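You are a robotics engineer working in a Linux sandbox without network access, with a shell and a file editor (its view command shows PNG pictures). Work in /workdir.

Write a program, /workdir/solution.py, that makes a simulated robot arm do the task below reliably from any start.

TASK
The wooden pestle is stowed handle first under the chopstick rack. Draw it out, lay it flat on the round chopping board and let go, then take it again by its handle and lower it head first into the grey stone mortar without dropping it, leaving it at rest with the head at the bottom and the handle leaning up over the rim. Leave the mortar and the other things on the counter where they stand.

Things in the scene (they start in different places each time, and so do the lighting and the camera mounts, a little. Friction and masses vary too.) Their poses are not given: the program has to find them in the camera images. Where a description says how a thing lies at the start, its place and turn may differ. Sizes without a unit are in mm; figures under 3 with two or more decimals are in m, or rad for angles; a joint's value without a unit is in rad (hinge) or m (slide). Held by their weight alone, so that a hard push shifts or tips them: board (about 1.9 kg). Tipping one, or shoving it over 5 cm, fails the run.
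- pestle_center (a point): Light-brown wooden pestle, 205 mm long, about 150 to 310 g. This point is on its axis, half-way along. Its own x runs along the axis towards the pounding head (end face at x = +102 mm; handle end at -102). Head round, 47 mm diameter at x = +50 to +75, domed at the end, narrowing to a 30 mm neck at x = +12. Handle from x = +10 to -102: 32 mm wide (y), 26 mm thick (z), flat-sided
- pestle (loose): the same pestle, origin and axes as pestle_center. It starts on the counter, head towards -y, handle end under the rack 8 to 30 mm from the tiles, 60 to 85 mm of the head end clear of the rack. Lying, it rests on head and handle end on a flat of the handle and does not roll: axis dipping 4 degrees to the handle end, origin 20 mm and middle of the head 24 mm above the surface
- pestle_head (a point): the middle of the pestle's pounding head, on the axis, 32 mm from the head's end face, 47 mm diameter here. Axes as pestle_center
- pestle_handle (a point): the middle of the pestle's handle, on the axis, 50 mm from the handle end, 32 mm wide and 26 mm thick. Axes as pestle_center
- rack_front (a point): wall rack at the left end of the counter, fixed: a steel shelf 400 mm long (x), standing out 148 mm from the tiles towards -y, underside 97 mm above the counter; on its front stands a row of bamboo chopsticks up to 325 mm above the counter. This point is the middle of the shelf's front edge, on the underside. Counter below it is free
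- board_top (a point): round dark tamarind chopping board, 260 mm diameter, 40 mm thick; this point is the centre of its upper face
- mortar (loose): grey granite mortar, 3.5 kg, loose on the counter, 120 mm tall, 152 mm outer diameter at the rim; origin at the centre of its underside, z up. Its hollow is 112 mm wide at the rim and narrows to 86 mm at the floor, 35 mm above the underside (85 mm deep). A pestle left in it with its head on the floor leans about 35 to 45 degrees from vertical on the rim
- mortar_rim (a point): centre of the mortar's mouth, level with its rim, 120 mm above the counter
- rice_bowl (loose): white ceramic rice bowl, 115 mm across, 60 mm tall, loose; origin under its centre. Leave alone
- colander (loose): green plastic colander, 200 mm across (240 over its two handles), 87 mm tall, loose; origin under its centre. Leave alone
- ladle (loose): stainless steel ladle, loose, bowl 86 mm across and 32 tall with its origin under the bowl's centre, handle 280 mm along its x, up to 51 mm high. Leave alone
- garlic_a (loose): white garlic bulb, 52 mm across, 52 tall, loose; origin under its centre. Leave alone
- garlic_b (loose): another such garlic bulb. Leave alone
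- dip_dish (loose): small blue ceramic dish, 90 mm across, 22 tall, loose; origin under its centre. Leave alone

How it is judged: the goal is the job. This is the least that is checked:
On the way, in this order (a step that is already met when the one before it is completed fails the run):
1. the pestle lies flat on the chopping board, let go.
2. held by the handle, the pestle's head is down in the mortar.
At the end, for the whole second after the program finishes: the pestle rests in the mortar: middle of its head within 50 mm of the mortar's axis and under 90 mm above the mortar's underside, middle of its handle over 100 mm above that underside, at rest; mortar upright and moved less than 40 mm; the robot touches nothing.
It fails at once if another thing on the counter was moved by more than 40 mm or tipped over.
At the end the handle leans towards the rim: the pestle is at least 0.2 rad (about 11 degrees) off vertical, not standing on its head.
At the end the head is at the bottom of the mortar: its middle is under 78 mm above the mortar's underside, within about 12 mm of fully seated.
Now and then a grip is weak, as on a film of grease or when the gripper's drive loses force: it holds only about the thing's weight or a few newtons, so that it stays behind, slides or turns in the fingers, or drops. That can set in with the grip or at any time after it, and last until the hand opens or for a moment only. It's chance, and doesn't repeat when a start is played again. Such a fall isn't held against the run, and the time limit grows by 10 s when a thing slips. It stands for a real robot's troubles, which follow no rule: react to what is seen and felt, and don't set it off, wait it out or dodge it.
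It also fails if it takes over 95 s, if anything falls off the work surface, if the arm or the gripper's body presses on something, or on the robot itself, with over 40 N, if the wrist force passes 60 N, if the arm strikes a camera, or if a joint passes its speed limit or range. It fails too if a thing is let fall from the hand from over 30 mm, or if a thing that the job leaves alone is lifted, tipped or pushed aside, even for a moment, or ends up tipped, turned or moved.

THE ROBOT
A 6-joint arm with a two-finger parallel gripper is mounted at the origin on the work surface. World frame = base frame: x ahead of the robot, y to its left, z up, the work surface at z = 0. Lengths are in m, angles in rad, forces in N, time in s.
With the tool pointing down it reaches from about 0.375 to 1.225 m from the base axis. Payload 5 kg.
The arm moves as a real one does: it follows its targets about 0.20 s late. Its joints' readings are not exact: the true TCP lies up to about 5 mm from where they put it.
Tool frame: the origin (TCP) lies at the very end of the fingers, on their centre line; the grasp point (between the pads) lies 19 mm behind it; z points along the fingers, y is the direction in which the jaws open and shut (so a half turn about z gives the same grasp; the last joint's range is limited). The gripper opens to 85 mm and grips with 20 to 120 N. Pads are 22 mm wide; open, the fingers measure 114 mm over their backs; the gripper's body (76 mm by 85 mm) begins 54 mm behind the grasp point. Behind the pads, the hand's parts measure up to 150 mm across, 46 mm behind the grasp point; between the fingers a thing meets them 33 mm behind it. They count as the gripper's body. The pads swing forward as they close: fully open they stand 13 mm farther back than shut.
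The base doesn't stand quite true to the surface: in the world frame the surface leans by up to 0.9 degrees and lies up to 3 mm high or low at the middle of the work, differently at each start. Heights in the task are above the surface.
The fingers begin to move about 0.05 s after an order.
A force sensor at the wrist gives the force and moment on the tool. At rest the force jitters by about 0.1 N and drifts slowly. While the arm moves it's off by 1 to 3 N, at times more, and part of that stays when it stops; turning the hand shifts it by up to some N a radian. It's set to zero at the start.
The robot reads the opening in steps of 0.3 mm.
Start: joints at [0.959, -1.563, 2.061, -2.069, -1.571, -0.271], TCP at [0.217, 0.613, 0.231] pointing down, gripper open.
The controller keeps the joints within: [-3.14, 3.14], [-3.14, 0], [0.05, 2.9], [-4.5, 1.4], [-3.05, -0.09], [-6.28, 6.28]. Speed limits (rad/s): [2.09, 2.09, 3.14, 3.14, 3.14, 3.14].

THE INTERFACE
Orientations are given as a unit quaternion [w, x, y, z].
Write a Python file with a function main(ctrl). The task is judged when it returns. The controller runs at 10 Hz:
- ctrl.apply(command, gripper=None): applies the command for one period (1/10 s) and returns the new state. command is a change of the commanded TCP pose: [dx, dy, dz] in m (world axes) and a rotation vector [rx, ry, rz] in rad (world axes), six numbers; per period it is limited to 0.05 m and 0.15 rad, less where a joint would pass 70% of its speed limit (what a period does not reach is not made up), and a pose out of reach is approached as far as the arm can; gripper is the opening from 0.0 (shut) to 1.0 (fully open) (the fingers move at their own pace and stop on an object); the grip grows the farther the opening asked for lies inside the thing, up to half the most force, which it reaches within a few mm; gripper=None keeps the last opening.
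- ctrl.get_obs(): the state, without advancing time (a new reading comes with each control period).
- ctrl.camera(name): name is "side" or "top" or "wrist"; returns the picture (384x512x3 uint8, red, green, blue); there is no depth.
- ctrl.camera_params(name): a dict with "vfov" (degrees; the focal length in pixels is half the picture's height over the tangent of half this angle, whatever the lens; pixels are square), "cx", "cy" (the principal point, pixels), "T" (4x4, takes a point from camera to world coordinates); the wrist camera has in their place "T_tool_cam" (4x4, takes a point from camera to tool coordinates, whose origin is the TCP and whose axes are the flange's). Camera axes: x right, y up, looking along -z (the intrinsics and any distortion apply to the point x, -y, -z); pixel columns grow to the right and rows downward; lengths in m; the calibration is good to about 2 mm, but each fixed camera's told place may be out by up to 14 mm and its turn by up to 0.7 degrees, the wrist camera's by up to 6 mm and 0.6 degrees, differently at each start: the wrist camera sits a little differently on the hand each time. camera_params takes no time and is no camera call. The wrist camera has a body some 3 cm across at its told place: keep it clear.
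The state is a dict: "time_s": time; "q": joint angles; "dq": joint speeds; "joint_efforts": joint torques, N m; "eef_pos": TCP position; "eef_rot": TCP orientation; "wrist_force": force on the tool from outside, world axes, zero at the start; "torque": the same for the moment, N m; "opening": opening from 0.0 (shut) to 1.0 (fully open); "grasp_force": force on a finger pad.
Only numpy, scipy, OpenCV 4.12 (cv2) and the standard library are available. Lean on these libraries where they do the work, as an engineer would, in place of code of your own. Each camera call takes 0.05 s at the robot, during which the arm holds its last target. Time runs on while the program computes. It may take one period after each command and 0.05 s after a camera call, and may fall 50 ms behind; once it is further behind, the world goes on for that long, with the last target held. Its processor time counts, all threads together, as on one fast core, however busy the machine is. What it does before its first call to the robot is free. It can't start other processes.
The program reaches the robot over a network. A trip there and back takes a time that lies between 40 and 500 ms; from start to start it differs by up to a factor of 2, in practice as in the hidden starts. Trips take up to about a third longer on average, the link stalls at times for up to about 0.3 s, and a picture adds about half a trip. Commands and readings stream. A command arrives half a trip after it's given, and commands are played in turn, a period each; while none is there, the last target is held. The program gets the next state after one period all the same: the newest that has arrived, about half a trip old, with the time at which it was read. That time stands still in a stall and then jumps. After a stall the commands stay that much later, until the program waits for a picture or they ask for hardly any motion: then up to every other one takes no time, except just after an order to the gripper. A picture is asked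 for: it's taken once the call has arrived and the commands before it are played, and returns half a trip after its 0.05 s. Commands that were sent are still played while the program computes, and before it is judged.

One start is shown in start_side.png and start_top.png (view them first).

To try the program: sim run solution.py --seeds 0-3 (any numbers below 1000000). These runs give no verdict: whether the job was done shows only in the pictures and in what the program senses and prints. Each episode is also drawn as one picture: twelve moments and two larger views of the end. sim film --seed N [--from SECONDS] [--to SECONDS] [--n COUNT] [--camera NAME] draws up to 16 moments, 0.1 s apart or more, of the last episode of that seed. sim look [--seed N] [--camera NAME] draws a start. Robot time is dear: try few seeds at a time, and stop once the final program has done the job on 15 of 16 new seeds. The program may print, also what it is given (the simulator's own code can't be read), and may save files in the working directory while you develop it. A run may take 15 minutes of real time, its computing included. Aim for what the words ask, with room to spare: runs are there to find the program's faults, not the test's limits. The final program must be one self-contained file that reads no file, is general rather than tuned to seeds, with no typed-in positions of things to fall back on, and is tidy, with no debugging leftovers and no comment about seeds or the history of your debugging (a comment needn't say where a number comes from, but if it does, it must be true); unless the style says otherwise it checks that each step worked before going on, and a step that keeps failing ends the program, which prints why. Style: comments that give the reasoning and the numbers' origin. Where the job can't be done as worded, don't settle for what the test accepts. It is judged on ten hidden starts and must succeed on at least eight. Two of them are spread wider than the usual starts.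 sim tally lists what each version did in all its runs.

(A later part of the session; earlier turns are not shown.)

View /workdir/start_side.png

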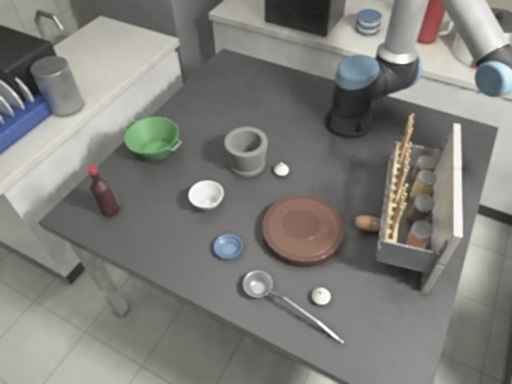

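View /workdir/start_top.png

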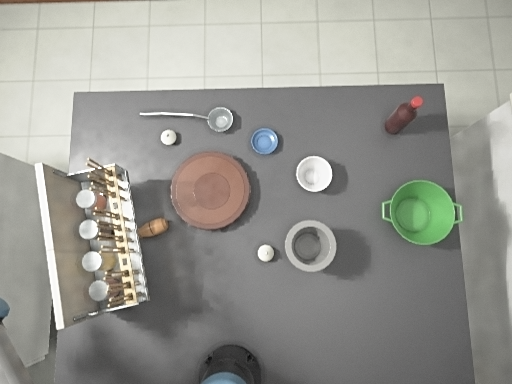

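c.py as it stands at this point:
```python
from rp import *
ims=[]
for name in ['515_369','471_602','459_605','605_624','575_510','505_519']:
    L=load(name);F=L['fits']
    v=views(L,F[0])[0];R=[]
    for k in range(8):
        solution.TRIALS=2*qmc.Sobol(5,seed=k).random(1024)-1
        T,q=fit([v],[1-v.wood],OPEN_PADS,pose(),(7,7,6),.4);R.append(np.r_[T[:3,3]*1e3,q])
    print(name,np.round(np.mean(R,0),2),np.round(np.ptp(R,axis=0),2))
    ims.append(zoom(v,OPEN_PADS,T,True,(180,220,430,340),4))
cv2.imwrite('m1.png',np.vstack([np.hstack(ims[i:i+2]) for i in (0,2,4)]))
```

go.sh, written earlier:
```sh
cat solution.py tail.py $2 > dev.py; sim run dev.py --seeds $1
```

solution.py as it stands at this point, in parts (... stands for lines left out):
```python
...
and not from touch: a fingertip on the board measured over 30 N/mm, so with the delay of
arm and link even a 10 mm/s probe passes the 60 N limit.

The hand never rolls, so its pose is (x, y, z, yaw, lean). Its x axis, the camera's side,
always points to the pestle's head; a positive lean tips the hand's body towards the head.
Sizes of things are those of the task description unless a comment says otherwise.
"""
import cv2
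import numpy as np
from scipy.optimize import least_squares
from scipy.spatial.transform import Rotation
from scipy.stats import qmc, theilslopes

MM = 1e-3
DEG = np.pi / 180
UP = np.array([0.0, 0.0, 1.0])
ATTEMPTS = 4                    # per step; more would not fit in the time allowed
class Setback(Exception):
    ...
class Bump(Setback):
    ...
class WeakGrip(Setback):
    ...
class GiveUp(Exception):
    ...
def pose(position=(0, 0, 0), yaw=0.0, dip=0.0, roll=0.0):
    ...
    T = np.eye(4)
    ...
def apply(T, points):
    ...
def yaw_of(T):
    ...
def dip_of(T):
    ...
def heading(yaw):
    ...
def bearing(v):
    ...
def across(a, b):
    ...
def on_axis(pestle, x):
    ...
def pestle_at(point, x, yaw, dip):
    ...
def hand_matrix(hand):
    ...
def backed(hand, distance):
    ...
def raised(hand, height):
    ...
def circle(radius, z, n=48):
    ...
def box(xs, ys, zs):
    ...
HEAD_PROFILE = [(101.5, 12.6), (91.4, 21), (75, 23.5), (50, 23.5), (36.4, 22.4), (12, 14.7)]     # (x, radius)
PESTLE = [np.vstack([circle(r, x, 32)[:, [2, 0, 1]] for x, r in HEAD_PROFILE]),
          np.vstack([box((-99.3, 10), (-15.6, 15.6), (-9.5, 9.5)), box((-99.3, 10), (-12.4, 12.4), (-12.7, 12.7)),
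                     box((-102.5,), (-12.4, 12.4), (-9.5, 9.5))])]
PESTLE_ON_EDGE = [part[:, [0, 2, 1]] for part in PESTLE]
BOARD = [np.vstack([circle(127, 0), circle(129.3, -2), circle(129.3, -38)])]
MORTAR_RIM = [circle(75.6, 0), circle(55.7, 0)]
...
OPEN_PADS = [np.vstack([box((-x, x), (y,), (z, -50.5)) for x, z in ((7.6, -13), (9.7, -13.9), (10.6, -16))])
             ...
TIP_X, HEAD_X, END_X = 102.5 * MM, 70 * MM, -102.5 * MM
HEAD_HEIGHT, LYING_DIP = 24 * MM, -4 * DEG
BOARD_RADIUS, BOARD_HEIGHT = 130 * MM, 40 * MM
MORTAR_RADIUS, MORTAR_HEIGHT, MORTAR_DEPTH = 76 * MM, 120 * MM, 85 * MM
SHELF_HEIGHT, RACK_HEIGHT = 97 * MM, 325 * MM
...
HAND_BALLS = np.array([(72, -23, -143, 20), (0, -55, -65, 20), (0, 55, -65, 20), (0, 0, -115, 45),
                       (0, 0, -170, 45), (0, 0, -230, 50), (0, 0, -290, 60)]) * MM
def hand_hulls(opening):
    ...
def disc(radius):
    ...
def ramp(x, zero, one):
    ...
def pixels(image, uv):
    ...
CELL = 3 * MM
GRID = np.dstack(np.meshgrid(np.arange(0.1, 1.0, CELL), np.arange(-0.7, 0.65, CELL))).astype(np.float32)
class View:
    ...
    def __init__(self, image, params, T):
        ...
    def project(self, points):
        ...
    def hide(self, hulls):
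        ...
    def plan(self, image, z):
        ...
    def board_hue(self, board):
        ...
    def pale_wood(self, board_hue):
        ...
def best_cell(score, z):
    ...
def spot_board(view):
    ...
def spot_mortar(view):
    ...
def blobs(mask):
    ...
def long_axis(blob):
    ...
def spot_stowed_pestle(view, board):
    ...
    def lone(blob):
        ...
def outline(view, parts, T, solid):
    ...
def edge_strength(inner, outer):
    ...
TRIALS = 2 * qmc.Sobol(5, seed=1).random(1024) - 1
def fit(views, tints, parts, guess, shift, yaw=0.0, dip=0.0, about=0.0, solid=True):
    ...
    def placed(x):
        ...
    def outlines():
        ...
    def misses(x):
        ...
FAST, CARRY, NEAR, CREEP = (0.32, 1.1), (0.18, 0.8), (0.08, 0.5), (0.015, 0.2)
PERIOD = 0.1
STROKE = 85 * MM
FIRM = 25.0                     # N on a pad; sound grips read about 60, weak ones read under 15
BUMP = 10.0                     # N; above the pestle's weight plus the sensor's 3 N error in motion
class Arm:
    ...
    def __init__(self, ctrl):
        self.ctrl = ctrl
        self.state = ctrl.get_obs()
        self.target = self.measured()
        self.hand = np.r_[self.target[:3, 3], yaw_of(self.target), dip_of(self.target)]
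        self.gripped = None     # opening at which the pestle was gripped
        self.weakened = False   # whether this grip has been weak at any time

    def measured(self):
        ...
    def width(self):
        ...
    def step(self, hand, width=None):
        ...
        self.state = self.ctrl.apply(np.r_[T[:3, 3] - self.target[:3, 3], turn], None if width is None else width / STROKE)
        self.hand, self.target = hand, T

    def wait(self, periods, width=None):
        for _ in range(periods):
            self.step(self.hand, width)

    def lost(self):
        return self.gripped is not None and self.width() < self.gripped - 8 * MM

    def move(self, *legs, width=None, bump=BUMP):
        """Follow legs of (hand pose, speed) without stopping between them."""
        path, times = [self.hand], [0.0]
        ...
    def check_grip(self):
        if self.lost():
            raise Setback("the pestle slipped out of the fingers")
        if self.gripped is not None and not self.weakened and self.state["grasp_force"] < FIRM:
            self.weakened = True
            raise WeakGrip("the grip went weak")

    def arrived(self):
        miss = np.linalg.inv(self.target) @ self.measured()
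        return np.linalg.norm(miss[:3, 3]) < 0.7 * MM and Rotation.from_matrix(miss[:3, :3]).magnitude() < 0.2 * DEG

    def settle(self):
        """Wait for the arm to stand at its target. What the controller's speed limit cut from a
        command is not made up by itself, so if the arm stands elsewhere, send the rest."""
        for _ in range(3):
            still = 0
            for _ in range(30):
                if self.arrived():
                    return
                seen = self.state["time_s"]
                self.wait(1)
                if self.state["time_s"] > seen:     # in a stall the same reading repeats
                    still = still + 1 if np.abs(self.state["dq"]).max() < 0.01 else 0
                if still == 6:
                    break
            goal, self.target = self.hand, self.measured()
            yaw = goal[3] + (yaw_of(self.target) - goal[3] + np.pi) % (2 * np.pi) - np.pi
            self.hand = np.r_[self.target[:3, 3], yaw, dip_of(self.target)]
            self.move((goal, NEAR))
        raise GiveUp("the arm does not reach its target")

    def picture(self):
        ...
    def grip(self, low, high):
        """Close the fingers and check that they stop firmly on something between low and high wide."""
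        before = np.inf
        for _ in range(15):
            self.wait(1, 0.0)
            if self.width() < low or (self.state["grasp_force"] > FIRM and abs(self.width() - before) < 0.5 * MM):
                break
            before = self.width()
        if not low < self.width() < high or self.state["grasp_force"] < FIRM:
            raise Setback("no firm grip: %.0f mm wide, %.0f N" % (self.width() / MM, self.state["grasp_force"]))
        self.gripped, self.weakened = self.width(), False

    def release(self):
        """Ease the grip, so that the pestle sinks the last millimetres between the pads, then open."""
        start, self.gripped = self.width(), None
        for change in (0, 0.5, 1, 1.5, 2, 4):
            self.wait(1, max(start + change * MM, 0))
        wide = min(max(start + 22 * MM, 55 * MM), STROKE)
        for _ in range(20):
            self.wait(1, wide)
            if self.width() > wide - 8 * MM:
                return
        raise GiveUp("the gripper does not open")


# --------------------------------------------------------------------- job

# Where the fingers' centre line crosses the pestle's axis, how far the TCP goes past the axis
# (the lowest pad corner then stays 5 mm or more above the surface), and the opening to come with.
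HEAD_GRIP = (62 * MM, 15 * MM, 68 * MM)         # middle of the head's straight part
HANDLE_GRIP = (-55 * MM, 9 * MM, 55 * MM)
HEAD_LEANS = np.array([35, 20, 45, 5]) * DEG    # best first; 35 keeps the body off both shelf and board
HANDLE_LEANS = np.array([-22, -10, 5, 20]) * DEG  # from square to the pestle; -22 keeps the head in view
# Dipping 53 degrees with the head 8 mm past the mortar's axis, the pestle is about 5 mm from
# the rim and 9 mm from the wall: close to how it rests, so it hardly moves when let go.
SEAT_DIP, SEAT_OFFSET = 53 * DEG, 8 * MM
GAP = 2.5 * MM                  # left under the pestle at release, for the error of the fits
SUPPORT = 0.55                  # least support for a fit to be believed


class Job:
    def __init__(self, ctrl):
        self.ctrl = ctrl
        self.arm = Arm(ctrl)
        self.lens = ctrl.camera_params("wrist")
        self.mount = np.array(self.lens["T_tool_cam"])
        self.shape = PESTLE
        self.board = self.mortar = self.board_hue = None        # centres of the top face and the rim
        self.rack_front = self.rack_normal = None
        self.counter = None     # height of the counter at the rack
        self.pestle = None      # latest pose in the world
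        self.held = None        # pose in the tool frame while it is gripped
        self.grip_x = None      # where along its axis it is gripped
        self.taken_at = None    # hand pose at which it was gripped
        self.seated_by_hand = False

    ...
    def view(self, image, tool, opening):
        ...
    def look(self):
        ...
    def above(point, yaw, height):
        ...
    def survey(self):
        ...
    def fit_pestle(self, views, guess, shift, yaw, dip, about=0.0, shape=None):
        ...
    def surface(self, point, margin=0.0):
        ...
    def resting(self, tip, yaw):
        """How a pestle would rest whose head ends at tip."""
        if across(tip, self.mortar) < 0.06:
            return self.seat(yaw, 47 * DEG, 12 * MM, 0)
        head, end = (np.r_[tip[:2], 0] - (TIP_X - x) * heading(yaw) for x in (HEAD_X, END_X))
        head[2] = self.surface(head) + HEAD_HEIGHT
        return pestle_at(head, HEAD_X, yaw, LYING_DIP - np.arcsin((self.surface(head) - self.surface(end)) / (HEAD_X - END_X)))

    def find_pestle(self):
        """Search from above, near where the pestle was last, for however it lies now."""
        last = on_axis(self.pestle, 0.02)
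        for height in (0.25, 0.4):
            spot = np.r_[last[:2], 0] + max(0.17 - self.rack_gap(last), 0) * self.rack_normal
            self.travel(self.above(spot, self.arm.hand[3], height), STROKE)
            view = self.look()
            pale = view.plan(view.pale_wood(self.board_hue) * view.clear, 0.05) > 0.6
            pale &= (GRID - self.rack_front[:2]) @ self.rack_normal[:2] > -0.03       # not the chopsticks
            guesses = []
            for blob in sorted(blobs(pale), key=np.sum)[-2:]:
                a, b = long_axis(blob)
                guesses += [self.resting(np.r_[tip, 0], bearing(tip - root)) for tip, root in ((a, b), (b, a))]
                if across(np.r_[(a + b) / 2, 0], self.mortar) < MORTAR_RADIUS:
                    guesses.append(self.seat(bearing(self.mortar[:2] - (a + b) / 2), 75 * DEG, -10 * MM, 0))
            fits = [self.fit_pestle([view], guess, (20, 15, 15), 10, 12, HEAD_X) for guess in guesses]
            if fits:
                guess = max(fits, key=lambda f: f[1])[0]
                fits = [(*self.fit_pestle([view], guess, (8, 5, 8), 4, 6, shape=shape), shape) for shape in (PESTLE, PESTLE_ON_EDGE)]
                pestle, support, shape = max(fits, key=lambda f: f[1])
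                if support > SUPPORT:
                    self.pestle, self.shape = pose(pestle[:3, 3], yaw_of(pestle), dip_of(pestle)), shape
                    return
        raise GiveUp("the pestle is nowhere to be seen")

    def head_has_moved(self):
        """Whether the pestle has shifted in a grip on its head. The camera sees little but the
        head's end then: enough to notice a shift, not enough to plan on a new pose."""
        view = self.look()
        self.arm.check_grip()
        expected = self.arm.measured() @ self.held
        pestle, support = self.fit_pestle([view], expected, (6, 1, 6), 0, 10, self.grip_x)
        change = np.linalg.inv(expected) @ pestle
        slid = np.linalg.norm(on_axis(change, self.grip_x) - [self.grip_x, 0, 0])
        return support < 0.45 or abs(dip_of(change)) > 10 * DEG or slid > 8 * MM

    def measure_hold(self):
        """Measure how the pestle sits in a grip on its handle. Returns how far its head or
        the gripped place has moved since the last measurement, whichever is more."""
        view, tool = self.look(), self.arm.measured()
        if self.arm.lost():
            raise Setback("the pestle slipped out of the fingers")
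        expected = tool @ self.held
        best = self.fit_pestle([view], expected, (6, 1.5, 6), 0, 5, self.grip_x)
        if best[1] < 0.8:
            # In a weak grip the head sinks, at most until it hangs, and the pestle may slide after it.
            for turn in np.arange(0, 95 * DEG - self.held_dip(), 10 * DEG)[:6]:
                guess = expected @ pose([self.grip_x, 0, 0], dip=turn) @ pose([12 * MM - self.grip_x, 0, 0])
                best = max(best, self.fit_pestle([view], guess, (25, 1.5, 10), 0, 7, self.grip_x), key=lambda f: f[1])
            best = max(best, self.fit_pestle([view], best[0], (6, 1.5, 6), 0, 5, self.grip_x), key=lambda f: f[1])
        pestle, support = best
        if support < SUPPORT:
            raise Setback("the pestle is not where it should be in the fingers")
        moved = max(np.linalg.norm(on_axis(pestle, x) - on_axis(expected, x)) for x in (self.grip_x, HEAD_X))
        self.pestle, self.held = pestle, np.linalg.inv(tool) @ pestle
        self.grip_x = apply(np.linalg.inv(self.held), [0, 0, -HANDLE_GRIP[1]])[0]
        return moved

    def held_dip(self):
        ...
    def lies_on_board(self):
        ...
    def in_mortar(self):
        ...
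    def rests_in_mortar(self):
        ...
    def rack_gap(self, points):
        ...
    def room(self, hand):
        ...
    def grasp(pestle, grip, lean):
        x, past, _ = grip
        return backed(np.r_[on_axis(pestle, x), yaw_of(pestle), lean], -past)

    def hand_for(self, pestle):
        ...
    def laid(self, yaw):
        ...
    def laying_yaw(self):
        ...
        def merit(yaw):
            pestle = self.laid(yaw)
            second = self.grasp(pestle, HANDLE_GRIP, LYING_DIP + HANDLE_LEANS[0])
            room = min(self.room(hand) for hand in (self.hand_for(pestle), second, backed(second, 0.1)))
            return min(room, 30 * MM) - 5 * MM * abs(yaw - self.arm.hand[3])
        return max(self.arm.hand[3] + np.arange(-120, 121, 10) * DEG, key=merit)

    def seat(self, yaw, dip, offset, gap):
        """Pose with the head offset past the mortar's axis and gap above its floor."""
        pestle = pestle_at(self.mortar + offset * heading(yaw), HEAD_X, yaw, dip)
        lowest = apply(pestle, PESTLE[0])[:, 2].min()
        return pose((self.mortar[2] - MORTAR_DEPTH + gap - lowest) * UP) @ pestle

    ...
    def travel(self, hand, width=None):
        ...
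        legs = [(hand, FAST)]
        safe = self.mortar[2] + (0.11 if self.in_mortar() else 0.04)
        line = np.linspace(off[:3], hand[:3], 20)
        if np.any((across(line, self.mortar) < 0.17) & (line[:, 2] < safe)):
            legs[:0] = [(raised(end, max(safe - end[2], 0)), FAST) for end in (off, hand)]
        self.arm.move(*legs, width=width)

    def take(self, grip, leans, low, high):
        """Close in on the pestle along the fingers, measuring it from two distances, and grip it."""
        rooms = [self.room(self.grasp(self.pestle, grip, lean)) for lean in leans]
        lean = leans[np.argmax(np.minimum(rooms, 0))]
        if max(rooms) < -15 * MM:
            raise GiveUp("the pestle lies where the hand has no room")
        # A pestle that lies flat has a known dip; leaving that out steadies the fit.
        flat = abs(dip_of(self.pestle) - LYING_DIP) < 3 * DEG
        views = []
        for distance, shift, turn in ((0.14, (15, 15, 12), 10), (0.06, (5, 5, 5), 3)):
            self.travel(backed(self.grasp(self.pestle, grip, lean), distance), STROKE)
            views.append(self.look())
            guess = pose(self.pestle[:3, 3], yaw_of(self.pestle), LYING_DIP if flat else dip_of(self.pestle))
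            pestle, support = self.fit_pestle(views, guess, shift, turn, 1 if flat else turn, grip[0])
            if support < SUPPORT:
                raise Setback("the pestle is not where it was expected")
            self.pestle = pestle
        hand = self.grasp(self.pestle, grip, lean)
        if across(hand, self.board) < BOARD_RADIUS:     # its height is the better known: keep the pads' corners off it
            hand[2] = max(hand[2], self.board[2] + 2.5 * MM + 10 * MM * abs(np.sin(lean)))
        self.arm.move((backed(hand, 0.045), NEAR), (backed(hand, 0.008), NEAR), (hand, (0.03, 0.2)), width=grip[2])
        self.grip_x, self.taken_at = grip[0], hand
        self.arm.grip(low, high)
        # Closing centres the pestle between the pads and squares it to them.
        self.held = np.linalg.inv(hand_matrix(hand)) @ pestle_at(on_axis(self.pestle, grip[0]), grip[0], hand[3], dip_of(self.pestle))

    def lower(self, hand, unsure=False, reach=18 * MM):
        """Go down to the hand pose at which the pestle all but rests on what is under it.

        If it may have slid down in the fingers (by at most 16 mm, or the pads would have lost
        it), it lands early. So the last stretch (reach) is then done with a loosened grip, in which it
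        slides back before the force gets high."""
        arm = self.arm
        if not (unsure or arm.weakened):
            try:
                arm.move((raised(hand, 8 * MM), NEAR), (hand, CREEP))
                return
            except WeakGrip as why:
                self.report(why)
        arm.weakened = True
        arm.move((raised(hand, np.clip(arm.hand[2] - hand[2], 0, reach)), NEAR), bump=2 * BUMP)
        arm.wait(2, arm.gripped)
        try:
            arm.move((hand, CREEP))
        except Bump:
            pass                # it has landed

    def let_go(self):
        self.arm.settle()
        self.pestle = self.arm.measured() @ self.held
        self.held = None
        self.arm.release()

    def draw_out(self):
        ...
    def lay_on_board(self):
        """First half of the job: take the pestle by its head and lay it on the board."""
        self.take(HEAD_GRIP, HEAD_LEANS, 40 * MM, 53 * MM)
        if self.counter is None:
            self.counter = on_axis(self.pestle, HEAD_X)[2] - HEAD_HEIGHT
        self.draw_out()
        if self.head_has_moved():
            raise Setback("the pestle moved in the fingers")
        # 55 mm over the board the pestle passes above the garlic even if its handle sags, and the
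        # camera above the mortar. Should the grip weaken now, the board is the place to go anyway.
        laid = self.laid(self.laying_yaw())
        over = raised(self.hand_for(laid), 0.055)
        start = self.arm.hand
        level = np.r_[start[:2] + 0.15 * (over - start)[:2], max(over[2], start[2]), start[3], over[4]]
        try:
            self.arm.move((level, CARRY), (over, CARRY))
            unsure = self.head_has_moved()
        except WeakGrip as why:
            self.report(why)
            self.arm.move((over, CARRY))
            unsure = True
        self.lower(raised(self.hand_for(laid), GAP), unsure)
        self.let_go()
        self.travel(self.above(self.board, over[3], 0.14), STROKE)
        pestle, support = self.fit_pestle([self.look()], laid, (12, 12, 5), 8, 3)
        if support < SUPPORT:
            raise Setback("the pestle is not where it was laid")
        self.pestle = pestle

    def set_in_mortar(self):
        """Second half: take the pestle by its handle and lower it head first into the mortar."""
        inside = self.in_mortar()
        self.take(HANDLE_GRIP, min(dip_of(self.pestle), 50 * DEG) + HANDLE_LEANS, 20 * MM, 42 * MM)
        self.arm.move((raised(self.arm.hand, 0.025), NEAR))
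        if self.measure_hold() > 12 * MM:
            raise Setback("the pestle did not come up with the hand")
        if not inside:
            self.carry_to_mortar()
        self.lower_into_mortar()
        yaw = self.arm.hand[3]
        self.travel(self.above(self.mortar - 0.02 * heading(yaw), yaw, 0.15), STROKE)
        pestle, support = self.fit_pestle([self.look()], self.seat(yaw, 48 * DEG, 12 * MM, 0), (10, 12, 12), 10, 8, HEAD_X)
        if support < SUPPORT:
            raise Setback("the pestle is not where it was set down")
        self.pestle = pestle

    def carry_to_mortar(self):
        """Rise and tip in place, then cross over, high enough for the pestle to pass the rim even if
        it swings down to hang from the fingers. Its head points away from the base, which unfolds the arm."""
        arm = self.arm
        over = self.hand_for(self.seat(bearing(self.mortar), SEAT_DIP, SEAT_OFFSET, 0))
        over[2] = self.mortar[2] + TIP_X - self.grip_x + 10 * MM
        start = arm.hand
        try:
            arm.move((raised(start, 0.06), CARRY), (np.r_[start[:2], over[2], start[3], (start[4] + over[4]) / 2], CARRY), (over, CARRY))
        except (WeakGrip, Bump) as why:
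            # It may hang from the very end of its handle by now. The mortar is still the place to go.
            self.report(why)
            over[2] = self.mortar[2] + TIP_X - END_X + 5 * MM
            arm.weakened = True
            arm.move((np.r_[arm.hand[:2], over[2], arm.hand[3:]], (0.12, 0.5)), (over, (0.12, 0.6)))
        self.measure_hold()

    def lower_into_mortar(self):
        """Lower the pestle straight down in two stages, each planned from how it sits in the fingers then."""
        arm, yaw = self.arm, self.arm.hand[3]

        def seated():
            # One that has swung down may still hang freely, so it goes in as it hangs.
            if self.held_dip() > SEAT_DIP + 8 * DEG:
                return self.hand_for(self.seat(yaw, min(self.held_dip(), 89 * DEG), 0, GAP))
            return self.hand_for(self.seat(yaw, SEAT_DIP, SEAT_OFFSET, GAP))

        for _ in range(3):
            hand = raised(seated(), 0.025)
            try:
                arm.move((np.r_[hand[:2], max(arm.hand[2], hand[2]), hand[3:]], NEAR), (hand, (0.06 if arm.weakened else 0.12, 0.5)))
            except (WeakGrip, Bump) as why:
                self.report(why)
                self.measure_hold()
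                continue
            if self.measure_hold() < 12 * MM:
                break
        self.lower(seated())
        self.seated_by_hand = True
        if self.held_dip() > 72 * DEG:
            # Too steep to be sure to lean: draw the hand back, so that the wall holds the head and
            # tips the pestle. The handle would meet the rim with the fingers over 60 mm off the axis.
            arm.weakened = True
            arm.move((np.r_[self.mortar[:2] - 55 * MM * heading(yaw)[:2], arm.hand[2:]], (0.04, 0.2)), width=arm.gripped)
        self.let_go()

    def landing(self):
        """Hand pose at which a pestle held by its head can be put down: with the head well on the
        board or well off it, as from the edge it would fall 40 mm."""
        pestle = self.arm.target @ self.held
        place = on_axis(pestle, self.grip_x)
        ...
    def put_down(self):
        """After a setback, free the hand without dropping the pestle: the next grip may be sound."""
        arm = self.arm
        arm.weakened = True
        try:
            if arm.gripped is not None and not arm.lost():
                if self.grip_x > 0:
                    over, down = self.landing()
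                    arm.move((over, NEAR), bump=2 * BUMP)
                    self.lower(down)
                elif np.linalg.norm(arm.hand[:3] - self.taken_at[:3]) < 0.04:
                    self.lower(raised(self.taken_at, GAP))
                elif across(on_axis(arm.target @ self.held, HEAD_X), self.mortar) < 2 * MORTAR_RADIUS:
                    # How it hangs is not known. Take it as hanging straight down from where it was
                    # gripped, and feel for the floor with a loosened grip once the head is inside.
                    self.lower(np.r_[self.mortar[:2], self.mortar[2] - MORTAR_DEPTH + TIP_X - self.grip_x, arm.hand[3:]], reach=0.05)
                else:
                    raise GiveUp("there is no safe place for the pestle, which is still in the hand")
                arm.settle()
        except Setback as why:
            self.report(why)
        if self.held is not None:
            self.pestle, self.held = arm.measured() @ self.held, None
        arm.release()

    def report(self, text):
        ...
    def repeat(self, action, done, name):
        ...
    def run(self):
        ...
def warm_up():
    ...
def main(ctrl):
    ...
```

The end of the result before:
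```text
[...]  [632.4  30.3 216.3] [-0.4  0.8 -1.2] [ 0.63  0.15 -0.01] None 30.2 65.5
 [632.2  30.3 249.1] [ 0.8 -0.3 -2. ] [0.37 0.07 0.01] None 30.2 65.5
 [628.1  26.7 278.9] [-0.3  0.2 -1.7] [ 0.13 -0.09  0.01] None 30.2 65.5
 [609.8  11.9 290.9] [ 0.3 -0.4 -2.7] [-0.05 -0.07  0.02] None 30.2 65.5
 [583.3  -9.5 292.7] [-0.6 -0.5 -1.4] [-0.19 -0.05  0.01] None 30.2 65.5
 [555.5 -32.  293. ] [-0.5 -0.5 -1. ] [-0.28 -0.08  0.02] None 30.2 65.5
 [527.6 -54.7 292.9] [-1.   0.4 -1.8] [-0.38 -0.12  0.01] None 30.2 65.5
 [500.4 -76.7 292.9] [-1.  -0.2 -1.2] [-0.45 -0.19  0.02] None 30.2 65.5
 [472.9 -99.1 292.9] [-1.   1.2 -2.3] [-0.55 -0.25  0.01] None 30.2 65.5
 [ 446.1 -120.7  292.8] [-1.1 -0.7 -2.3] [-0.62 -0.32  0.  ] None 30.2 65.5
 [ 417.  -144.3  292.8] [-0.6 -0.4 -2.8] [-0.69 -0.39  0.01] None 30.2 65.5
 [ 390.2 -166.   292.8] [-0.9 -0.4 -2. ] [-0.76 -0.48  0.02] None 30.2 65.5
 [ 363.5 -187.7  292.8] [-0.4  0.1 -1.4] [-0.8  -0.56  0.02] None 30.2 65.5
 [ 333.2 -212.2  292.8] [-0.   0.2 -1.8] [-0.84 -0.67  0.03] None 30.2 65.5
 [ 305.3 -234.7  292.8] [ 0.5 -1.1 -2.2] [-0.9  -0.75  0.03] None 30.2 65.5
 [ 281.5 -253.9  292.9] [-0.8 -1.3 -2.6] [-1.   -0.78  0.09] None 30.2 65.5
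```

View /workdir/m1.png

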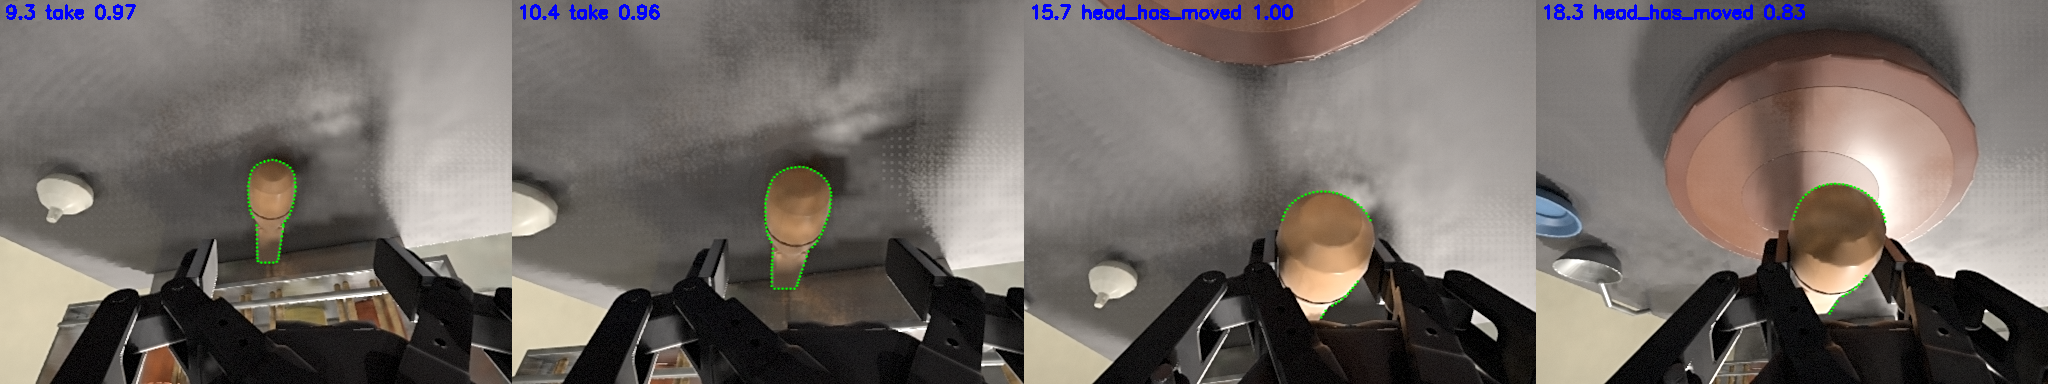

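```bash
cd /workdir; cat > c.py <<'E'
import pickle,numpy as np
for n in ['522_557','639_319','463_389']:
    S=pickle.load(open(f'log/r_{n}.pk','rb'))['steps']
    for i in range(1,len(S)):
        if S[i][2] and S[i][2]<.05 and not S[i-1][2] and S[i][0]['grasp_force']>30:
            print(n,' | '.join('%.1f>%.1f %.0fN z%.1f'%((w or 0)*1e3,o['opening']*85,o['grasp_force'],o['wrist_force'][2]) for o,h,w in S[i:i+10]))
    g=[(round(o['opening']*85,1),round(o['grasp_force'])) for o,h,w in S if o['grasp_force']>30]
    print([x for i,x in enumerate(g) if i==0 or x!=g[i-1]])
E
python3 c.py
```

```text
522_557 44.7>44.7 61N z-1.5 | 45.2>44.7 61N z-1.2 | 45.7>44.7 61N z-1.6 | 46.2>45.2 36N z-1.3 | 46.7>45.7 21N z-1.0 | 48.7>46.2 9N z-1.1 | 66.7>46.5 3N z-0.9 | 66.7>48.5 0N z0.1 | 66.7>53.5 0N z0.3 | 66.7>64.2 0N z0.2
522_557 30.7>30.7 59N z-0.9 | 31.2>30.7 59N z-1.0 | 31.7>30.7 59N z-0.9 | 32.2>31.2 28N z-0.8 | 32.7>31.7 6N z-1.0 | 34.7>32.2 0N z0.3 | 55.0>32.7 0N z0.2 | 55.0>34.7 0N z0.4 | 55.0>40.7 0N z0.5 | 55.0>54.2 0N z0.2
[(44.7, 60), (44.7, 61), (45.2, 36), (30.7, 59)]
639_319 44.7>44.7 61N z-2.1 | 45.2>44.7 61N z-2.0 | 45.7>44.7 61N z-2.0 | 46.2>44.7 61N z-2.1 | 46.7>45.7 22N z-2.3 | 48.7>46.2 9N z-1.4 | 66.7>46.7 2N z-1.6 | 66.7>48.7 0N z-0.0 | 66.7>55.7 0N z-0.3 | 66.7>66.5 0N z-0.1
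639_319 30.2>30.2 66N z-2.2 | 30.7>30.2 66N z-2.1 | 31.2>30.2 66N z-2.1 | 31.7>30.2 66N z-2.1 | 32.2>31.2 23N z-1.9 | 34.2>31.7 4N z-1.9 | 55.0>32.2 0N z-0.3 | 55.0>34.2 0N z-0.4 | 55.0>41.2 0N z-0.0 | 55.0>53.5 0N z-0.4
[(44.7, 60), (44.7, 61), (30.5, 60), (30.5, 59), (30.5, 57), (30.2, 66), (30.2, 65), (30.2, 66)]
463_389 44.7>44.7 61N z-2.0 | 45.2>44.7 61N z-1.9 | 45.7>44.7 61N z-2.1 | 46.2>44.7 61N z-1.8 | 46.7>44.7 61N z-2.1 | 48.7>45.7 19N z-1.6 | 66.7>46.5 3N z-1.3 | 66.7>46.7 1N z-0.8 | 66.7>49.2 0N z0.1 | 66.7>63.0 0N z0.4
463_389 30.7>30.7 59N z-2.5 | 31.2>30.7 59N z-2.3 | 31.7>30.7 59N z-2.3 | 32.2>30.7 59N z-2.3 | 32.7>31.2 30N z-2.7 | 34.7>31.7 5N z-2.5 | 55.0>32.5 0N z-0.0 | 55.0>32.7 0N z0.2 | 55.0>35.2 0N z0.1 | 55.0>48.0 0N z-0.1
[(44.7, 60), (44.7, 61), (30.7, 59), (30.7, 60), (30.7, 59)]
```

```bash
cd /workdir; cat > ed.py <<'E'
s=open('solution.py').read()
def rep(a,b):
    global s
    assert s.count(a)==1,(s.count(a),a); s=s.replace(a,b)
def span(a,b,new):
    global s
    assert s.count(a)==1,(s.count(a),a)
    i=s.index(a);j=s.index(b,i);s=s[:i]+new+s[j:]
def save(): open('solution.py','w').write(s)
E
python3 - <<'E'
from ed import *
span("    def settle(self):","            goal, self.target",'''    def rest(self):
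        """Wait for the arm to stand still. Returns whether that is at its target."""
        still = 0
        for _ in range(30):
            if self.arrived() or still == 6:
                break
            seen = self.state["time_s"]
            self.wait(1)
            if self.state["time_s"] > seen:         # in a stall the same reading repeats
                still = still + 1 if np.abs(self.state["dq"]).max() < 0.01 else 0
        return self.arrived()

    def settle(self):
        """Bring the arm to its target in free space. What the controller's speed limit cut from a
        command is not made up by itself, so if the arm stands elsewhere, send the rest."""
        for _ in range(3):
            if self.rest():
                return
''')
rep("        self.weakened = False   # whether this grip has been weak at any time\n","        self.watching = False   # whether a fall in the pads' force would be news\n")
rep('''        if self.gripped is not None and not self.weakened and self.state["grasp_force"] < FIRM:
            self.weakened = True
''','''        if self.watching and not self.firm():
            self.watching = False
''')
rep("    def lost(self):",'''    def firm(self):
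        return self.state["grasp_force"] > FIRM

    def lost(self):''')
rep('''(self.state["grasp_force"] > FIRM and abs''','''(self.firm() and abs''')
rep('''high or self.state["grasp_force"] < FIRM:''','''high or not self.firm():''')
rep('''        self.gripped, self.weakened = self.width(), False

''','''        self.gripped, self.watching = self.width(), True

    def loosen(self, slack):
        """Ask for slack more than the opening at full force."""
        self.watching = False
        self.wait(2, min(self.width(), self.gripped) + slack)

''')
rep("start, self.gripped = self.width(), None","start, self.gripped, self.watching = self.width(), None, False")
rep("for change in (0, 0.5, 1, 1.5, 2, 4):","for change in (0, 0.5, 1, 2, 4):")
span("# Where the fingers' centre line","HEAD_LEANS",'''# A grip: x, where the fingers' centre line crosses the pestle's axis; past, how far the TCP goes
# beyond the axis (the lowest pad corner then stays about 5 mm up); the opening to come with; the
# openings between which the grip is on the right part; and the slack that, going by the pad
# forces read while opening, leaves 15 to 20 N: enough to hold, too little to jam.
Grip = namedtuple("Grip", "x past opening low high slack")
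HEAD_GRIP = Grip(*np.array([62, 15, 68, 40, 53, 0.7]) * MM)         # middle of the head's straight part
HANDLE_GRIP = Grip(*np.array([-55, 9, 55, 20, 42, 0.15]) * MM)
''')
rep("import cv2\n","from collections import namedtuple\n\nimport cv2\n")
span("# Dipping 53 degrees","SUPPORT =",'''SEAT_DIP = 53 * DEG             # a little steeper than it rests, which keeps the head 9 mm off the wall
GAP = 1.5 * MM                  # left under the pestle at release: about the error of the fits
''')
span("    def head_has_moved","    def measure_hold",'''    def head_is_steady(self):
        """Measure how the pestle sits in a grip on its head. The camera sees little but the head's
        end then, so only a small shift can be measured; returns False if there is more."""
        view, tool = self.look(), self.arm.measured()
        self.arm.check_grip()
        expected = tool @ self.held
        pestle, support = self.fit_pestle([view], expected, (6, 1, 7), 0, 10, self.grip_x)
        change = np.linalg.inv(expected) @ pestle
        slid = np.linalg.norm(on_axis(change, self.grip_x) - [self.grip_x, 0, 0])
        if support < 0.45 or abs(dip_of(change)) > 10 * DEG or slid > 8 * MM:
            return False
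        self.held = np.linalg.inv(tool) @ pestle
        return True

''')
rep("[0, 0, -HANDLE_GRIP[1]]","[0, 0, -self.grip.past]")
rep('''        x, past, _ = grip
        return backed(np.r_[on_axis(pestle, x), yaw_of(pestle), lean], -past)''','''        return backed(np.r_[on_axis(pestle, grip.x), yaw_of(pestle), lean], -grip.past)''')
span("    def seat(self","        pestle = pestle_at(self.mortar",'''    def seat(self, yaw, dip, gap=0.0):
        """Pose in the mortar with the head gap above the floor and the handle 5 mm off the rim,
        or as near the rim as the wall lets it be. Let go there, the pestle hardly moves."""
        # The rim's inner edge is 56 mm from the axis and 52 mm above the seated head's middle;
        # the shaft is 15 mm in radius there.
        offset = max((20 + 52 * np.cos(dip)) / np.sin(dip) - 56, -14) * MM
''')
rep("self.seat(yaw, 47 * DEG, 12 * MM, 0)","self.seat(yaw, 49 * DEG)")
rep("75 * DEG, -10 * MM, 0))","70 * DEG))")
rep("self.seat(yaw, 48 * DEG, 12 * MM, 0), (10, 12, 12), 10, 8, HEAD_X)","self.seat(yaw, 49 * DEG), (10, 12, 12), 10, 8, HEAD_X)")
rep("self.seat(bearing(self.mortar), SEAT_DIP, SEAT_OFFSET, 0)","self.seat(bearing(self.mortar), SEAT_DIP)")
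rep("def take(self, grip, leans, low, high):","def take(self, grip, leans):")
rep("turn, grip[0])","turn, grip.x)")
rep("width=grip[2])","width=grip.opening)")
rep("self.grip_x, self.taken_at = grip[0], hand","self.grip, self.grip_x, self.taken_at = grip, grip.x, hand")
rep("self.arm.grip(low, high)","self.arm.grip(grip.low, grip.high)")
rep("on_axis(self.pestle, grip[0]), grip[0], hand[3]","on_axis(self.pestle, grip.x), grip.x, hand[3]")
rep("        self.grip_x = None      # where","        self.grip = None\n        self.grip_x = None      # where")
rep("HEAD_LEANS, 40 * MM, 53 * MM)","HEAD_LEANS)")
rep("HANDLE_LEANS, 20 * MM, 42 * MM)","HANDLE_LEANS)")
span("    def lower(self","        self.pestle = self.arm.measured() @ self.held\n        self.held = None",'''    def lower(self, hand, reach=18 * MM):
        """Go down to the hand pose at which the pestle all but rests on what is under it.

        It lands early if it has slid in the fingers, which can happen unnoticed and by up to
        16 mm before the pads lose it. In a full grip that presses with 35 N for each further mm.
        So the last stretch (reach) is done with a loosened grip, in which it slides back."""
        arm = self.arm
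        arm.watching = False
        if arm.hand[2] > hand[2] + reach + 3 * MM:
            arm.move((raised(hand, reach), NEAR), bump=2 * BUMP)
        arm.loosen(self.grip.slack)
        try:
            arm.move((hand, CREEP))
        except Bump:
            self.report("the pestle landed early")

    def let_go(self):
        self.arm.rest()
''')
rep('''        if self.head_has_moved():
            raise''','''        if not self.head_is_steady():
            raise''')
span("            unsure = self.head_has_moved()","        self.let_go()",'''        except WeakGrip as why:
            self.report(why)
            self.arm.move((over, CARRY))
        self.arm.watching = False
        if not self.head_is_steady():
            self.report("the pestle moved in the fingers")
        self.lower(raised(self.hand_for(laid), GAP))
''')
rep('''            arm.weakened = True
            arm.move((np.r_[arm.hand[:2], over[2]''','''            arm.watching = False
            arm.move((np.r_[arm.hand[:2], over[2]''')
span("    def lower_into_mortar","        self.let_go()\n\n    def landing",'''    def lower_into_mortar(self):
        """Lower the pestle straight down, check how it sits in the fingers just short of the floor, and seat it."""
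        arm, yaw = self.arm, self.arm.hand[3]
        arm.watching = False        # from here on, going ahead is the best answer to a weak grip

        def seated(may_tilt):
            # One that has swung down is tilted back once, if the grip is holding it now. Else it goes in as it hangs.
            dip = self.held_dip()
            if dip < SEAT_DIP + 6 * DEG or (may_tilt and dip < 78 * DEG and arm.firm()):
                dip = SEAT_DIP
            return self.hand_for(self.seat(yaw, min(dip, 89 * DEG), GAP))

        for attempt in range(3):
            hand = raised(seated(attempt == 0), 18 * MM)
            try:
                arm.move((np.r_[hand[:2], max(arm.hand[2], hand[2]), hand[3:]], NEAR), (hand, (0.1, 0.5)))
            except Bump as why:
                self.report(why)
                self.measure_hold()
                continue
            if self.measure_hold() < 12 * MM:
                break
        self.lower(seated(False))
        self.seated_by_hand = True
        if self.held_dip() > 70 * DEG:
            # Too steep to be sure to lean: draw the hand back, so that the wall holds the head and
            # tips the pestle. The handle would meet the rim with the fingers over 60 mm off the axis.
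            arm.move((np.r_[self.mortar[:2] - 57 * MM * heading(yaw)[:2], arm.hand[2:]], (0.04, 0.2)))
''')
rep('''        arm = self.arm
        arm.weakened = True
        try:''','''        arm = self.arm
        arm.watching = False
        try:''')
rep("if self.grip_x > 0:","if self.grip is HEAD_GRIP:")
rep("                arm.settle()\n        except Setback","                arm.rest()\n        except Setback")
save()
E
grep -n "weakened\|unsure\|SEAT_OFFSET" solution.py; python3 mock.py
cat > inj.py <<'E'

# emulated weak grips: (grip, trigger, seconds, extra opening in mm), chosen per start by the board's x
import json
_PLAN=json.load(open('/workdir/plan.json'));_I=dict(t=None,done=False,cmd=0.085)
def _inject(arm,width):
    if width is not None:_I['cmd']=width
    k=[k for k in _PLAN if 'name' in _LOG and abs(int(k)-int(_LOG['name'].split('_')[0]))<=1]
    if not k or _I['done']: return width
    which,delay,dur,extra=_PLAN[k[0]];t=len(_LOG['steps'])*.1
    if _I['t'] is None and arm.gripped is not None and (arm.gripped>.04)==(which=='head'):_I['t']=t+delay;_I['w']=arm.gripped
    if _I['t'] is None or t<_I['t']-.01:return width
    if t>_I['t']+dur-.01 or _I['cmd']>_I['w']+.002:_I['done']=True;print('  inject off',_now[0]);return _I['cmd']
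    if not _I.get('on'):_I['on']=1;print('  inject on',_now[0],_PLAN[k[0]])
    return _I['w']+extra*MM
E
echo '{"458":["head",0.9,99,1.35],"522":["handle",2.3,99,0.62],"639":["head",3.6,0.4,1.4],"463":["handle",4.3,99,1.5]}' > plan.json; sh go.sh 7-10 inj.py | grep -v " survey p"
```

```text
Counter({'ok': 275, "GiveUp('after 4 attempts the pestle is not flat on the board')": 13, "GiveUp('after 4 attempts the pestle is not resting in the mortar')": 6, "GiveUp('the pestle lies where the hand has no room')": 4, "GiveUp('there is no safe place for the pestle, which is still in the hand')": 2})
seed 7: ran (66.51 s, 0.86 s of it while the program computed)
  peaks (forces smoothed over 0.04 s; joint_speed as a share of its limit): {'wrist_N': 8.43, 'joint_speed': 0.4}
  printed:
      log 458_517 hue 18.605492
      9.3 take p=[566.8 369.3  30.6] yaw -108.8 dip -3.3 q=0.97 d=[-0.1  5.7 10. ] ddip 0.7
      10.5 take p=[567.1 369.6  29.2] yaw -108.9 dip -3.0 q=0.96 d=[-0.5  0.2 -2.5] ddip 1.0
      inject on 13.75 ['head', 0.9, 99, 1.35]
    14.2 s: the grip went weak.
      inject off 17.3583
      19.8 find_pestle p=[553.1 333.6  24.8] yaw -106.0 dip -14.9 q=0.91 d=[-4.5 -0.9 16.1] ddip -10.9
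      19.8 find_pestle p=[549.5 291.2  68.5] yaw 70.1 dip 14.0 q=0.33 d=[30.  -5.8 22.5] ddip 18.0
      19.8 find_pestle p=[553.  332.9  26.1] yaw -105.9 dip -15.6 q=0.94 d=[1.  0.1 1. ] ddip -0.6
      19.8 find_pestle p=[554.3 333.1  27.5] yaw -107.0 dip -14.3 q=0.75 d=[0.9 1.3 2.5] ddip 0.6
      21.7 take p=[555.6 336.5  30.5] yaw -108.3 dip -3.3 q=0.95 d=[-4.3 -1.1 -7.7] ddip 12.2
      22.9 take p=[556.3 338.5  28.2] yaw -108.5 dip -2.9 q=0.94 d=[-2.2 -0.2 -2.6] ddip 0.4
      28.0 head_is_steady p=[516.5 218.9 102.6] yaw -108.5 dip -16.5 q=0.95 d=[ 0.   0.4 -0.5] ddip 0.5
      30.6 head_is_steady p=[458.6 -41.  115.9] yaw -108.5 dip -4.9 q=0.90 d=[-0.3 -0.1 -0.2] ddip -0.9
      36.6 lay_on_board p=[460.5 -40.6  65.2] yaw -108.3 dip -3.5 q=1.00 d=[-1.2  1.5  3.1] ddip 0.5
    36.9 s: the pestle is flat on the board.
      38.1 take p=[461.5 -39.6  64. ] yaw -108.3 dip -3.5 q=0.98 d=[-1.3  0.6 -0.6] ddip 0.5
      39.3 take p=[461.3 -40.   63.2] yaw -108.3 dip -3.7 q=0.99 d=[ 0.4 -0.1 -0.5] ddip 0.3
    41.9 s: the grip went weak.
      47.0 find_pestle p=[460.7 -41.1  65.3] yaw -107.5 dip -3.2 q=0.99 d=[-3.8  1.5  2.4] ddip 0.8
      47.0 find_pestle p=[462.6 -39.1  76.5] yaw 68.7 dip 12.0 q=0.58 d=[-9.8 -6.5 -4.4] ddip 16.0
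      47.0 find_pestle p=[460.7 -41.2  65.6] yaw -107.5 dip -3.4 q=1.00 d=[0.  0.  0.3] ddip -0.2
      47.0 find_pestle p=[461.2 -41.6  65.2] yaw -108.1 dip -3.9 q=0.67 d=[ 0.3  0.7 -0.1] ddip -0.7
      48.7 take p=[462.  -40.3  63.6] yaw -107.5 dip -3.6 q=0.99 d=[-1.4  1.  -1.5] ddip 0.4
      49.9 take p=[461.8 -40.7  62.8] yaw -107.5 dip -3.9 q=0.98 d=[ 0.4 -0.2 -0.8] ddip 0.1
      53.0 measure_hold p=[462.1 -40.5  90.2] yaw -107.5 dip -2.8 q=0.97 d=[-0.2  0.4  3.7] ddip 1.1
      57.2 measure_hold p=[ 489.5 -304.7  254.9] yaw -32.0 dip 52.9 q=0.96 d=[ 0.7  0.3 -0.1] ddip -0.1
      59.3 measure_hold p=[ 488.2 -304.6  146. ] yaw -31.9 dip 52.3 q=0.95 d=[-1.1 -0.2 -0.8] ddip -0.7
      64.7 set_in_mortar p=[ 493.7 -306.4  124.9] yaw -31.2 dip 47.1 q=0.93 d=[-1.6  1.8  5.1] ddip -1.9
    65.0 s: the pestle is resting in the mortar.
seed 8: ran (45.27 s, 0.48 s of it while the program computed)
  peaks (forces smoothed over 0.04 s; joint_speed as a share of its limit): {'wrist_N': 8.7, 'joint_speed': 0.36}
  printed:
      log 522_557 hue 18.380459
      9.3 take p=[522.1 356.   23.9] yaw -97.8 dip -2.8 q=0.95 d=[-2.3 -0.7  1.9] ddip 1.2
      10.5 take p=[522.5 357.4  21.3] yaw -97.9 dip -2.6 q=0.90 d=[-1.6  0.2 -4. ] ddip 1.4
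      15.8 head_is_steady p=[500.4 194.2  94.3] yaw -97.9 dip -17.9 q=0.77 d=[1.6 0.5 0.7] ddip -0.9
      18.3 head_is_steady p=[522.4 -38.  115.5] yaw -117.8 dip -5.6 q=0.79 d=[-0.5 -0.1 -0.9] ddip -1.6
      24.3 lay_on_board p=[522.6 -37.7  64.4] yaw -117.8 dip -4.9 q=0.98 d=[-0.6 -0.3  1.3] ddip -0.9
    24.6 s: the pestle is flat on the board.
      25.8 take p=[523.3 -36.5  64.6] yaw -117.8 dip -3.7 q=0.98 d=[-1.4  0.2  0.6] ddip 0.3
      27.1 take p=[523.  -37.2  62.8] yaw -117.8 dip -4.0 q=0.97 d=[ 0.7  0.  -1.9] ddip 0.0
      30.2 measure_hold p=[523.9 -36.4  89.1] yaw -117.8 dip -4.4 q=0.97 d=[-1.1  0.5  1.1] ddip -0.4
      inject on 31.95 ['handle', 2.3, 99, 0.62]
    32.2 s: the grip went weak.
      35.6 measure_hold p=[ 527.2 -272.5  296.7] yaw -27.4 dip 53.0 q=0.95 d=[ 0.6  0.1 -0.9] ddip 0.0
      38.1 measure_hold p=[ 526.9 -272.6  146.6] yaw -27.3 dip 52.3 q=0.95 d=[-1.1 -0.1 -0.4] ddip -0.7
      inject off 40.8667
      43.5 set_in_mortar p=[ 531.8 -274.5  125.1] yaw -27.7 dip 46.2 q=0.96 d=[-1.5  0.2  5.9] ddip -2.8
    43.8 s: the pestle is resting in the mortar.
seed 9: ran (52.64 s, 0.62 s of it while the program computed)
  peaks (forces smoothed over 0.04 s; joint_speed as a share of its limit): {'wrist_N': 6.34, 'joint_speed': 0.34}
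  printed:
      log 639_319 hue 18.634348
      9.7 take p=[608.1 304.4  17.2] yaw -97.9 dip -4.8 q=0.95 d=[ 0.1 -1.8 -0.7] ddip -0.8
      10.9 take p=[608.4 305.3  16. ] yaw -98.0 dip -4.7 q=0.94 d=[-1.1  0.2 -0.3] ddip -0.7
      15.8 head_is_steady p=[586.7 144.9  90. ] yaw -97.9 dip -19.5 q=0.98 d=[1.5 0.8 0.7] ddip -2.5
      inject on 16.9833 ['head', 3.6, 0.4, 1.4]
    17.3 s: the grip went weak.
      inject off 17.3833
      18.2 head_is_steady p=[640.8 -21.4  96.7] yaw -78.0 dip -19.0 q=0.82 d=[-0.6  0.3 -3.5] ddip -15.0
    18.5 s: the pestle moved in the fingers.
      24.2 lay_on_board p=[640.4 -18.3  62.2] yaw -78.2 dip -5.1 q=1.00 d=[-0.5  0.7  1.3] ddip -1.1
    24.5 s: the pestle is flat on the board.
      25.7 take p=[640.9 -16.9  64.5] yaw -78.2 dip -4.0 q=0.99 d=[-1.   0.8  2.4] ddip 0.0
      26.9 take p=[640.9 -17.3  63.6] yaw -78.2 dip -3.6 q=0.99 d=[ 0.3 -0.  -0.6] ddip 0.4
    29.2 s: the grip went weak.
      33.1 find_pestle p=[641.4 -19.4  61.8] yaw -78.3 dip -4.1 q=0.99 d=[-4.   1.8  1.3] ddip -0.1
      33.1 find_pestle p=[642.  -16.3  72.1] yaw 98.6 dip 13.0 q=0.44 d=[-7.2 -6.7 -9. ] ddip 17.0
      33.1 find_pestle p=[641.4 -19.4  61.9] yaw -78.3 dip -4.2 q=0.99 d=[-0.  -0.   0.1] ddip -0.1
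      33.1 find_pestle p=[640.7 -19.5  61.3] yaw -77.6 dip -5.2 q=0.67 d=[-0.  -0.7 -0.5] ddip -1.1
      34.7 take p=[642.2 -17.2  64.6] yaw -78.3 dip -3.6 q=0.98 d=[-1.7  1.2  3.2] ddip 0.4
      35.9 take p=[642.1 -17.6  63.7] yaw -78.3 dip -3.3 q=0.99 d=[ 0.3 -0.1 -0.3] ddip 0.7
      39.1 measure_hold p=[642.  -15.8  87.4] yaw -78.3 dip -5.1 q=0.95 d=[-1.7  0.3 -2.7] ddip -1.7
      43.9 measure_hold p=[ 295.6 -287.5  256.4] yaw -44.3 dip 53.2 q=0.96 d=[0.4 0.2 0.7] ddip 0.2
      45.8 measure_hold p=[ 294.2 -286.9  150.9] yaw -44.3 dip 52.3 q=0.93 d=[-0.7 -0.1 -1. ] ddip -0.7
      50.9 set_in_mortar p=[ 296.1 -289.4  123.8] yaw -43.7 dip 46.4 q=0.96 d=[ 1.6  0.1 -0.1] ddip -2.6
    51.2 s: the pestle is resting in the mortar.
seed 10: ran (59.07 s, 0.62 s of it while the program computed)
  peaks (forces smoothed over 0.04 s; joint_speed as a share of its limit): {'wrist_N': 9.0, 'joint_speed': 0.53}
  printed:
      log 463_388 hue 19.387272
      8.7 take p=[495.1 304.5  24.5] yaw -70.4 dip -3.4 q=0.94 d=[-1.8 -1.7  4. ] ddip 0.6
      9.9 take p=[495.  304.3  23.7] yaw -70.5 dip -3.6 q=0.96 d=[ 0.1 -0.2 -1.3] ddip 0.4
      15.0 head_is_steady p=[548.1 151.8  97.6] yaw -70.5 dip -17.2 q=0.90 d=[ 0.5 -0.8  0. ] ddip -0.2
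      18.0 head_is_steady p=[463.3  41.4 117.2] yaw -140.5 dip -3.6 q=0.83 d=[-0.8 -0.1 -0.4] ddip 0.4
      24.0 lay_on_board p=[463.2  40.1  65.8] yaw -140.3 dip -4.7 q=0.99 d=[0.4 0.6 3.5] ddip -0.7
    24.4 s: the pestle is flat on the board.
      25.6 take p=[463.4  40.   67. ] yaw -140.2 dip -2.9 q=1.00 d=[-0.   0.1  2.2] ddip 1.1
      26.9 take p=[462.3  39.7  65.6] yaw -140.3 dip -2.6 q=0.99 d=[ 1.  -0.3 -0. ] ddip 1.4
      30.0 measure_hold p=[463.1  41.   90.5] yaw -140.3 dip -3.2 q=0.97 d=[-1.4 -0.4 -0.5] ddip -0.7
      inject on 33.8083 ['handle', 4.3, 99, 1.5]
    34.2 s: the grip went weak.
      35.2 measure_hold p=[ 368.3 -223.   300.9] yaw -31.5 dip 47.5 q=0.10 d=[3.6 2.2 2.7] ddip -5.5
      35.2 measure_hold p=[ 376.9 -229.3  281.4] yaw -31.5 dip 50.3 q=0.09 d=[13.4  1.3  2.1] ddip -2.7
      35.2 measure_hold p=[ 370.5 -227.   259.3] yaw -31.5 dip 65.4 q=0.10 d=[28.  -0.1  4.5] ddip 2.4
      35.2 measure_hold p=[ 367.4 -226.7  249.5] yaw -31.5 dip 67.0 q=0.16 d=[35.  -1.4  7.3] ddip -6.0
      35.2 measure_hold p=[ 333.5 -204.2  296.8] yaw -31.6 dip 84.6 q=0.06 d=[-20.9   0.   -3. ] ddip 1.6
      35.2 measure_hold p=[ 317.  -193.5  286. ] yaw 148.5 dip 80.9 q=0.07 d=[ -8.7   0.6 -10.1] ddip 6.1
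      35.2 measure_hold p=[ 367.1 -226.7  248.6] yaw -31.5 dip 67.3 q=0.10 d=[ 0.7 -0.2 -0.4] ddip 0.2
    35.7 s: the pestle is not where it should be in the fingers.
      inject off 41.975
      44.0 find_pestle p=[ 391.8 -210.8  133.7] yaw -84.0 dip 50.1 q=0.92 d=[-4.6 -0.1  8. ] ddip 2.5
      44.0 find_pestle p=[ 356.  -192.6   35.7] yaw 108.6 dip 0.9 q=0.68 d=[15.2  0.9  6.3] ddip 4.9
      44.0 find_pestle p=[ 389.9 -210.7  128.8] yaw -94.4 dip 63.3 q=0.91 d=[12.  -3.1 13.2] ddip -2.7
      44.0 find_pestle p=[ 392.2 -211.6  133.9] yaw -84.4 dip 50.7 q=0.95 d=[0.3 0.1 0.9] ddip 0.7
      44.0 find_pestle p=[ 391.2 -212.5  134. ] yaw -83.0 dip 51.6 q=0.86 d=[ 0.8 -1.1  1.3] ddip 1.4
      46.2 take p=[ 386.9 -207.2  123. ] yaw -82.9 dip 48.6 q=0.84 d=[  5.4  -5.8 -12.7] ddip -2.1
      47.5 take p=[ 386.4 -206.2  120.7] yaw -82.5 dip 46.7 q=0.85 d=[ 1.1 -0.7 -4.2] ddip -1.9
      50.6 measure_hold p=[ 386.  -204.8  144.3] yaw -82.5 dip 48.6 q=0.98 d=[ 0.  -0.1  0.1] ddip 1.9
      51.9 measure_hold p=[ 384.4 -204.5  147.2] yaw -82.5 dip 53.0 q=0.97 d=[-0.1 -0.  -0.1] ddip 0.0
      57.2 set_in_mortar p=[ 387.1 -208.6  126.3] yaw -81.5 dip 46.5 q=0.95 d=[-1.5  2.9  5. ] ddip -2.5
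    57.6 s: the pestle is resting in the mortar.
seed 7 drawn, picture: /workdir/pics/film_25_7.png
seed 8 drawn, picture: /workdir/pics/film_25_8.png
seed 9 drawn, picture: /workdir/pics/film_25_9.png
seed 10 drawn, picture: /workdir/pics/film_25_10.png
4 run
```

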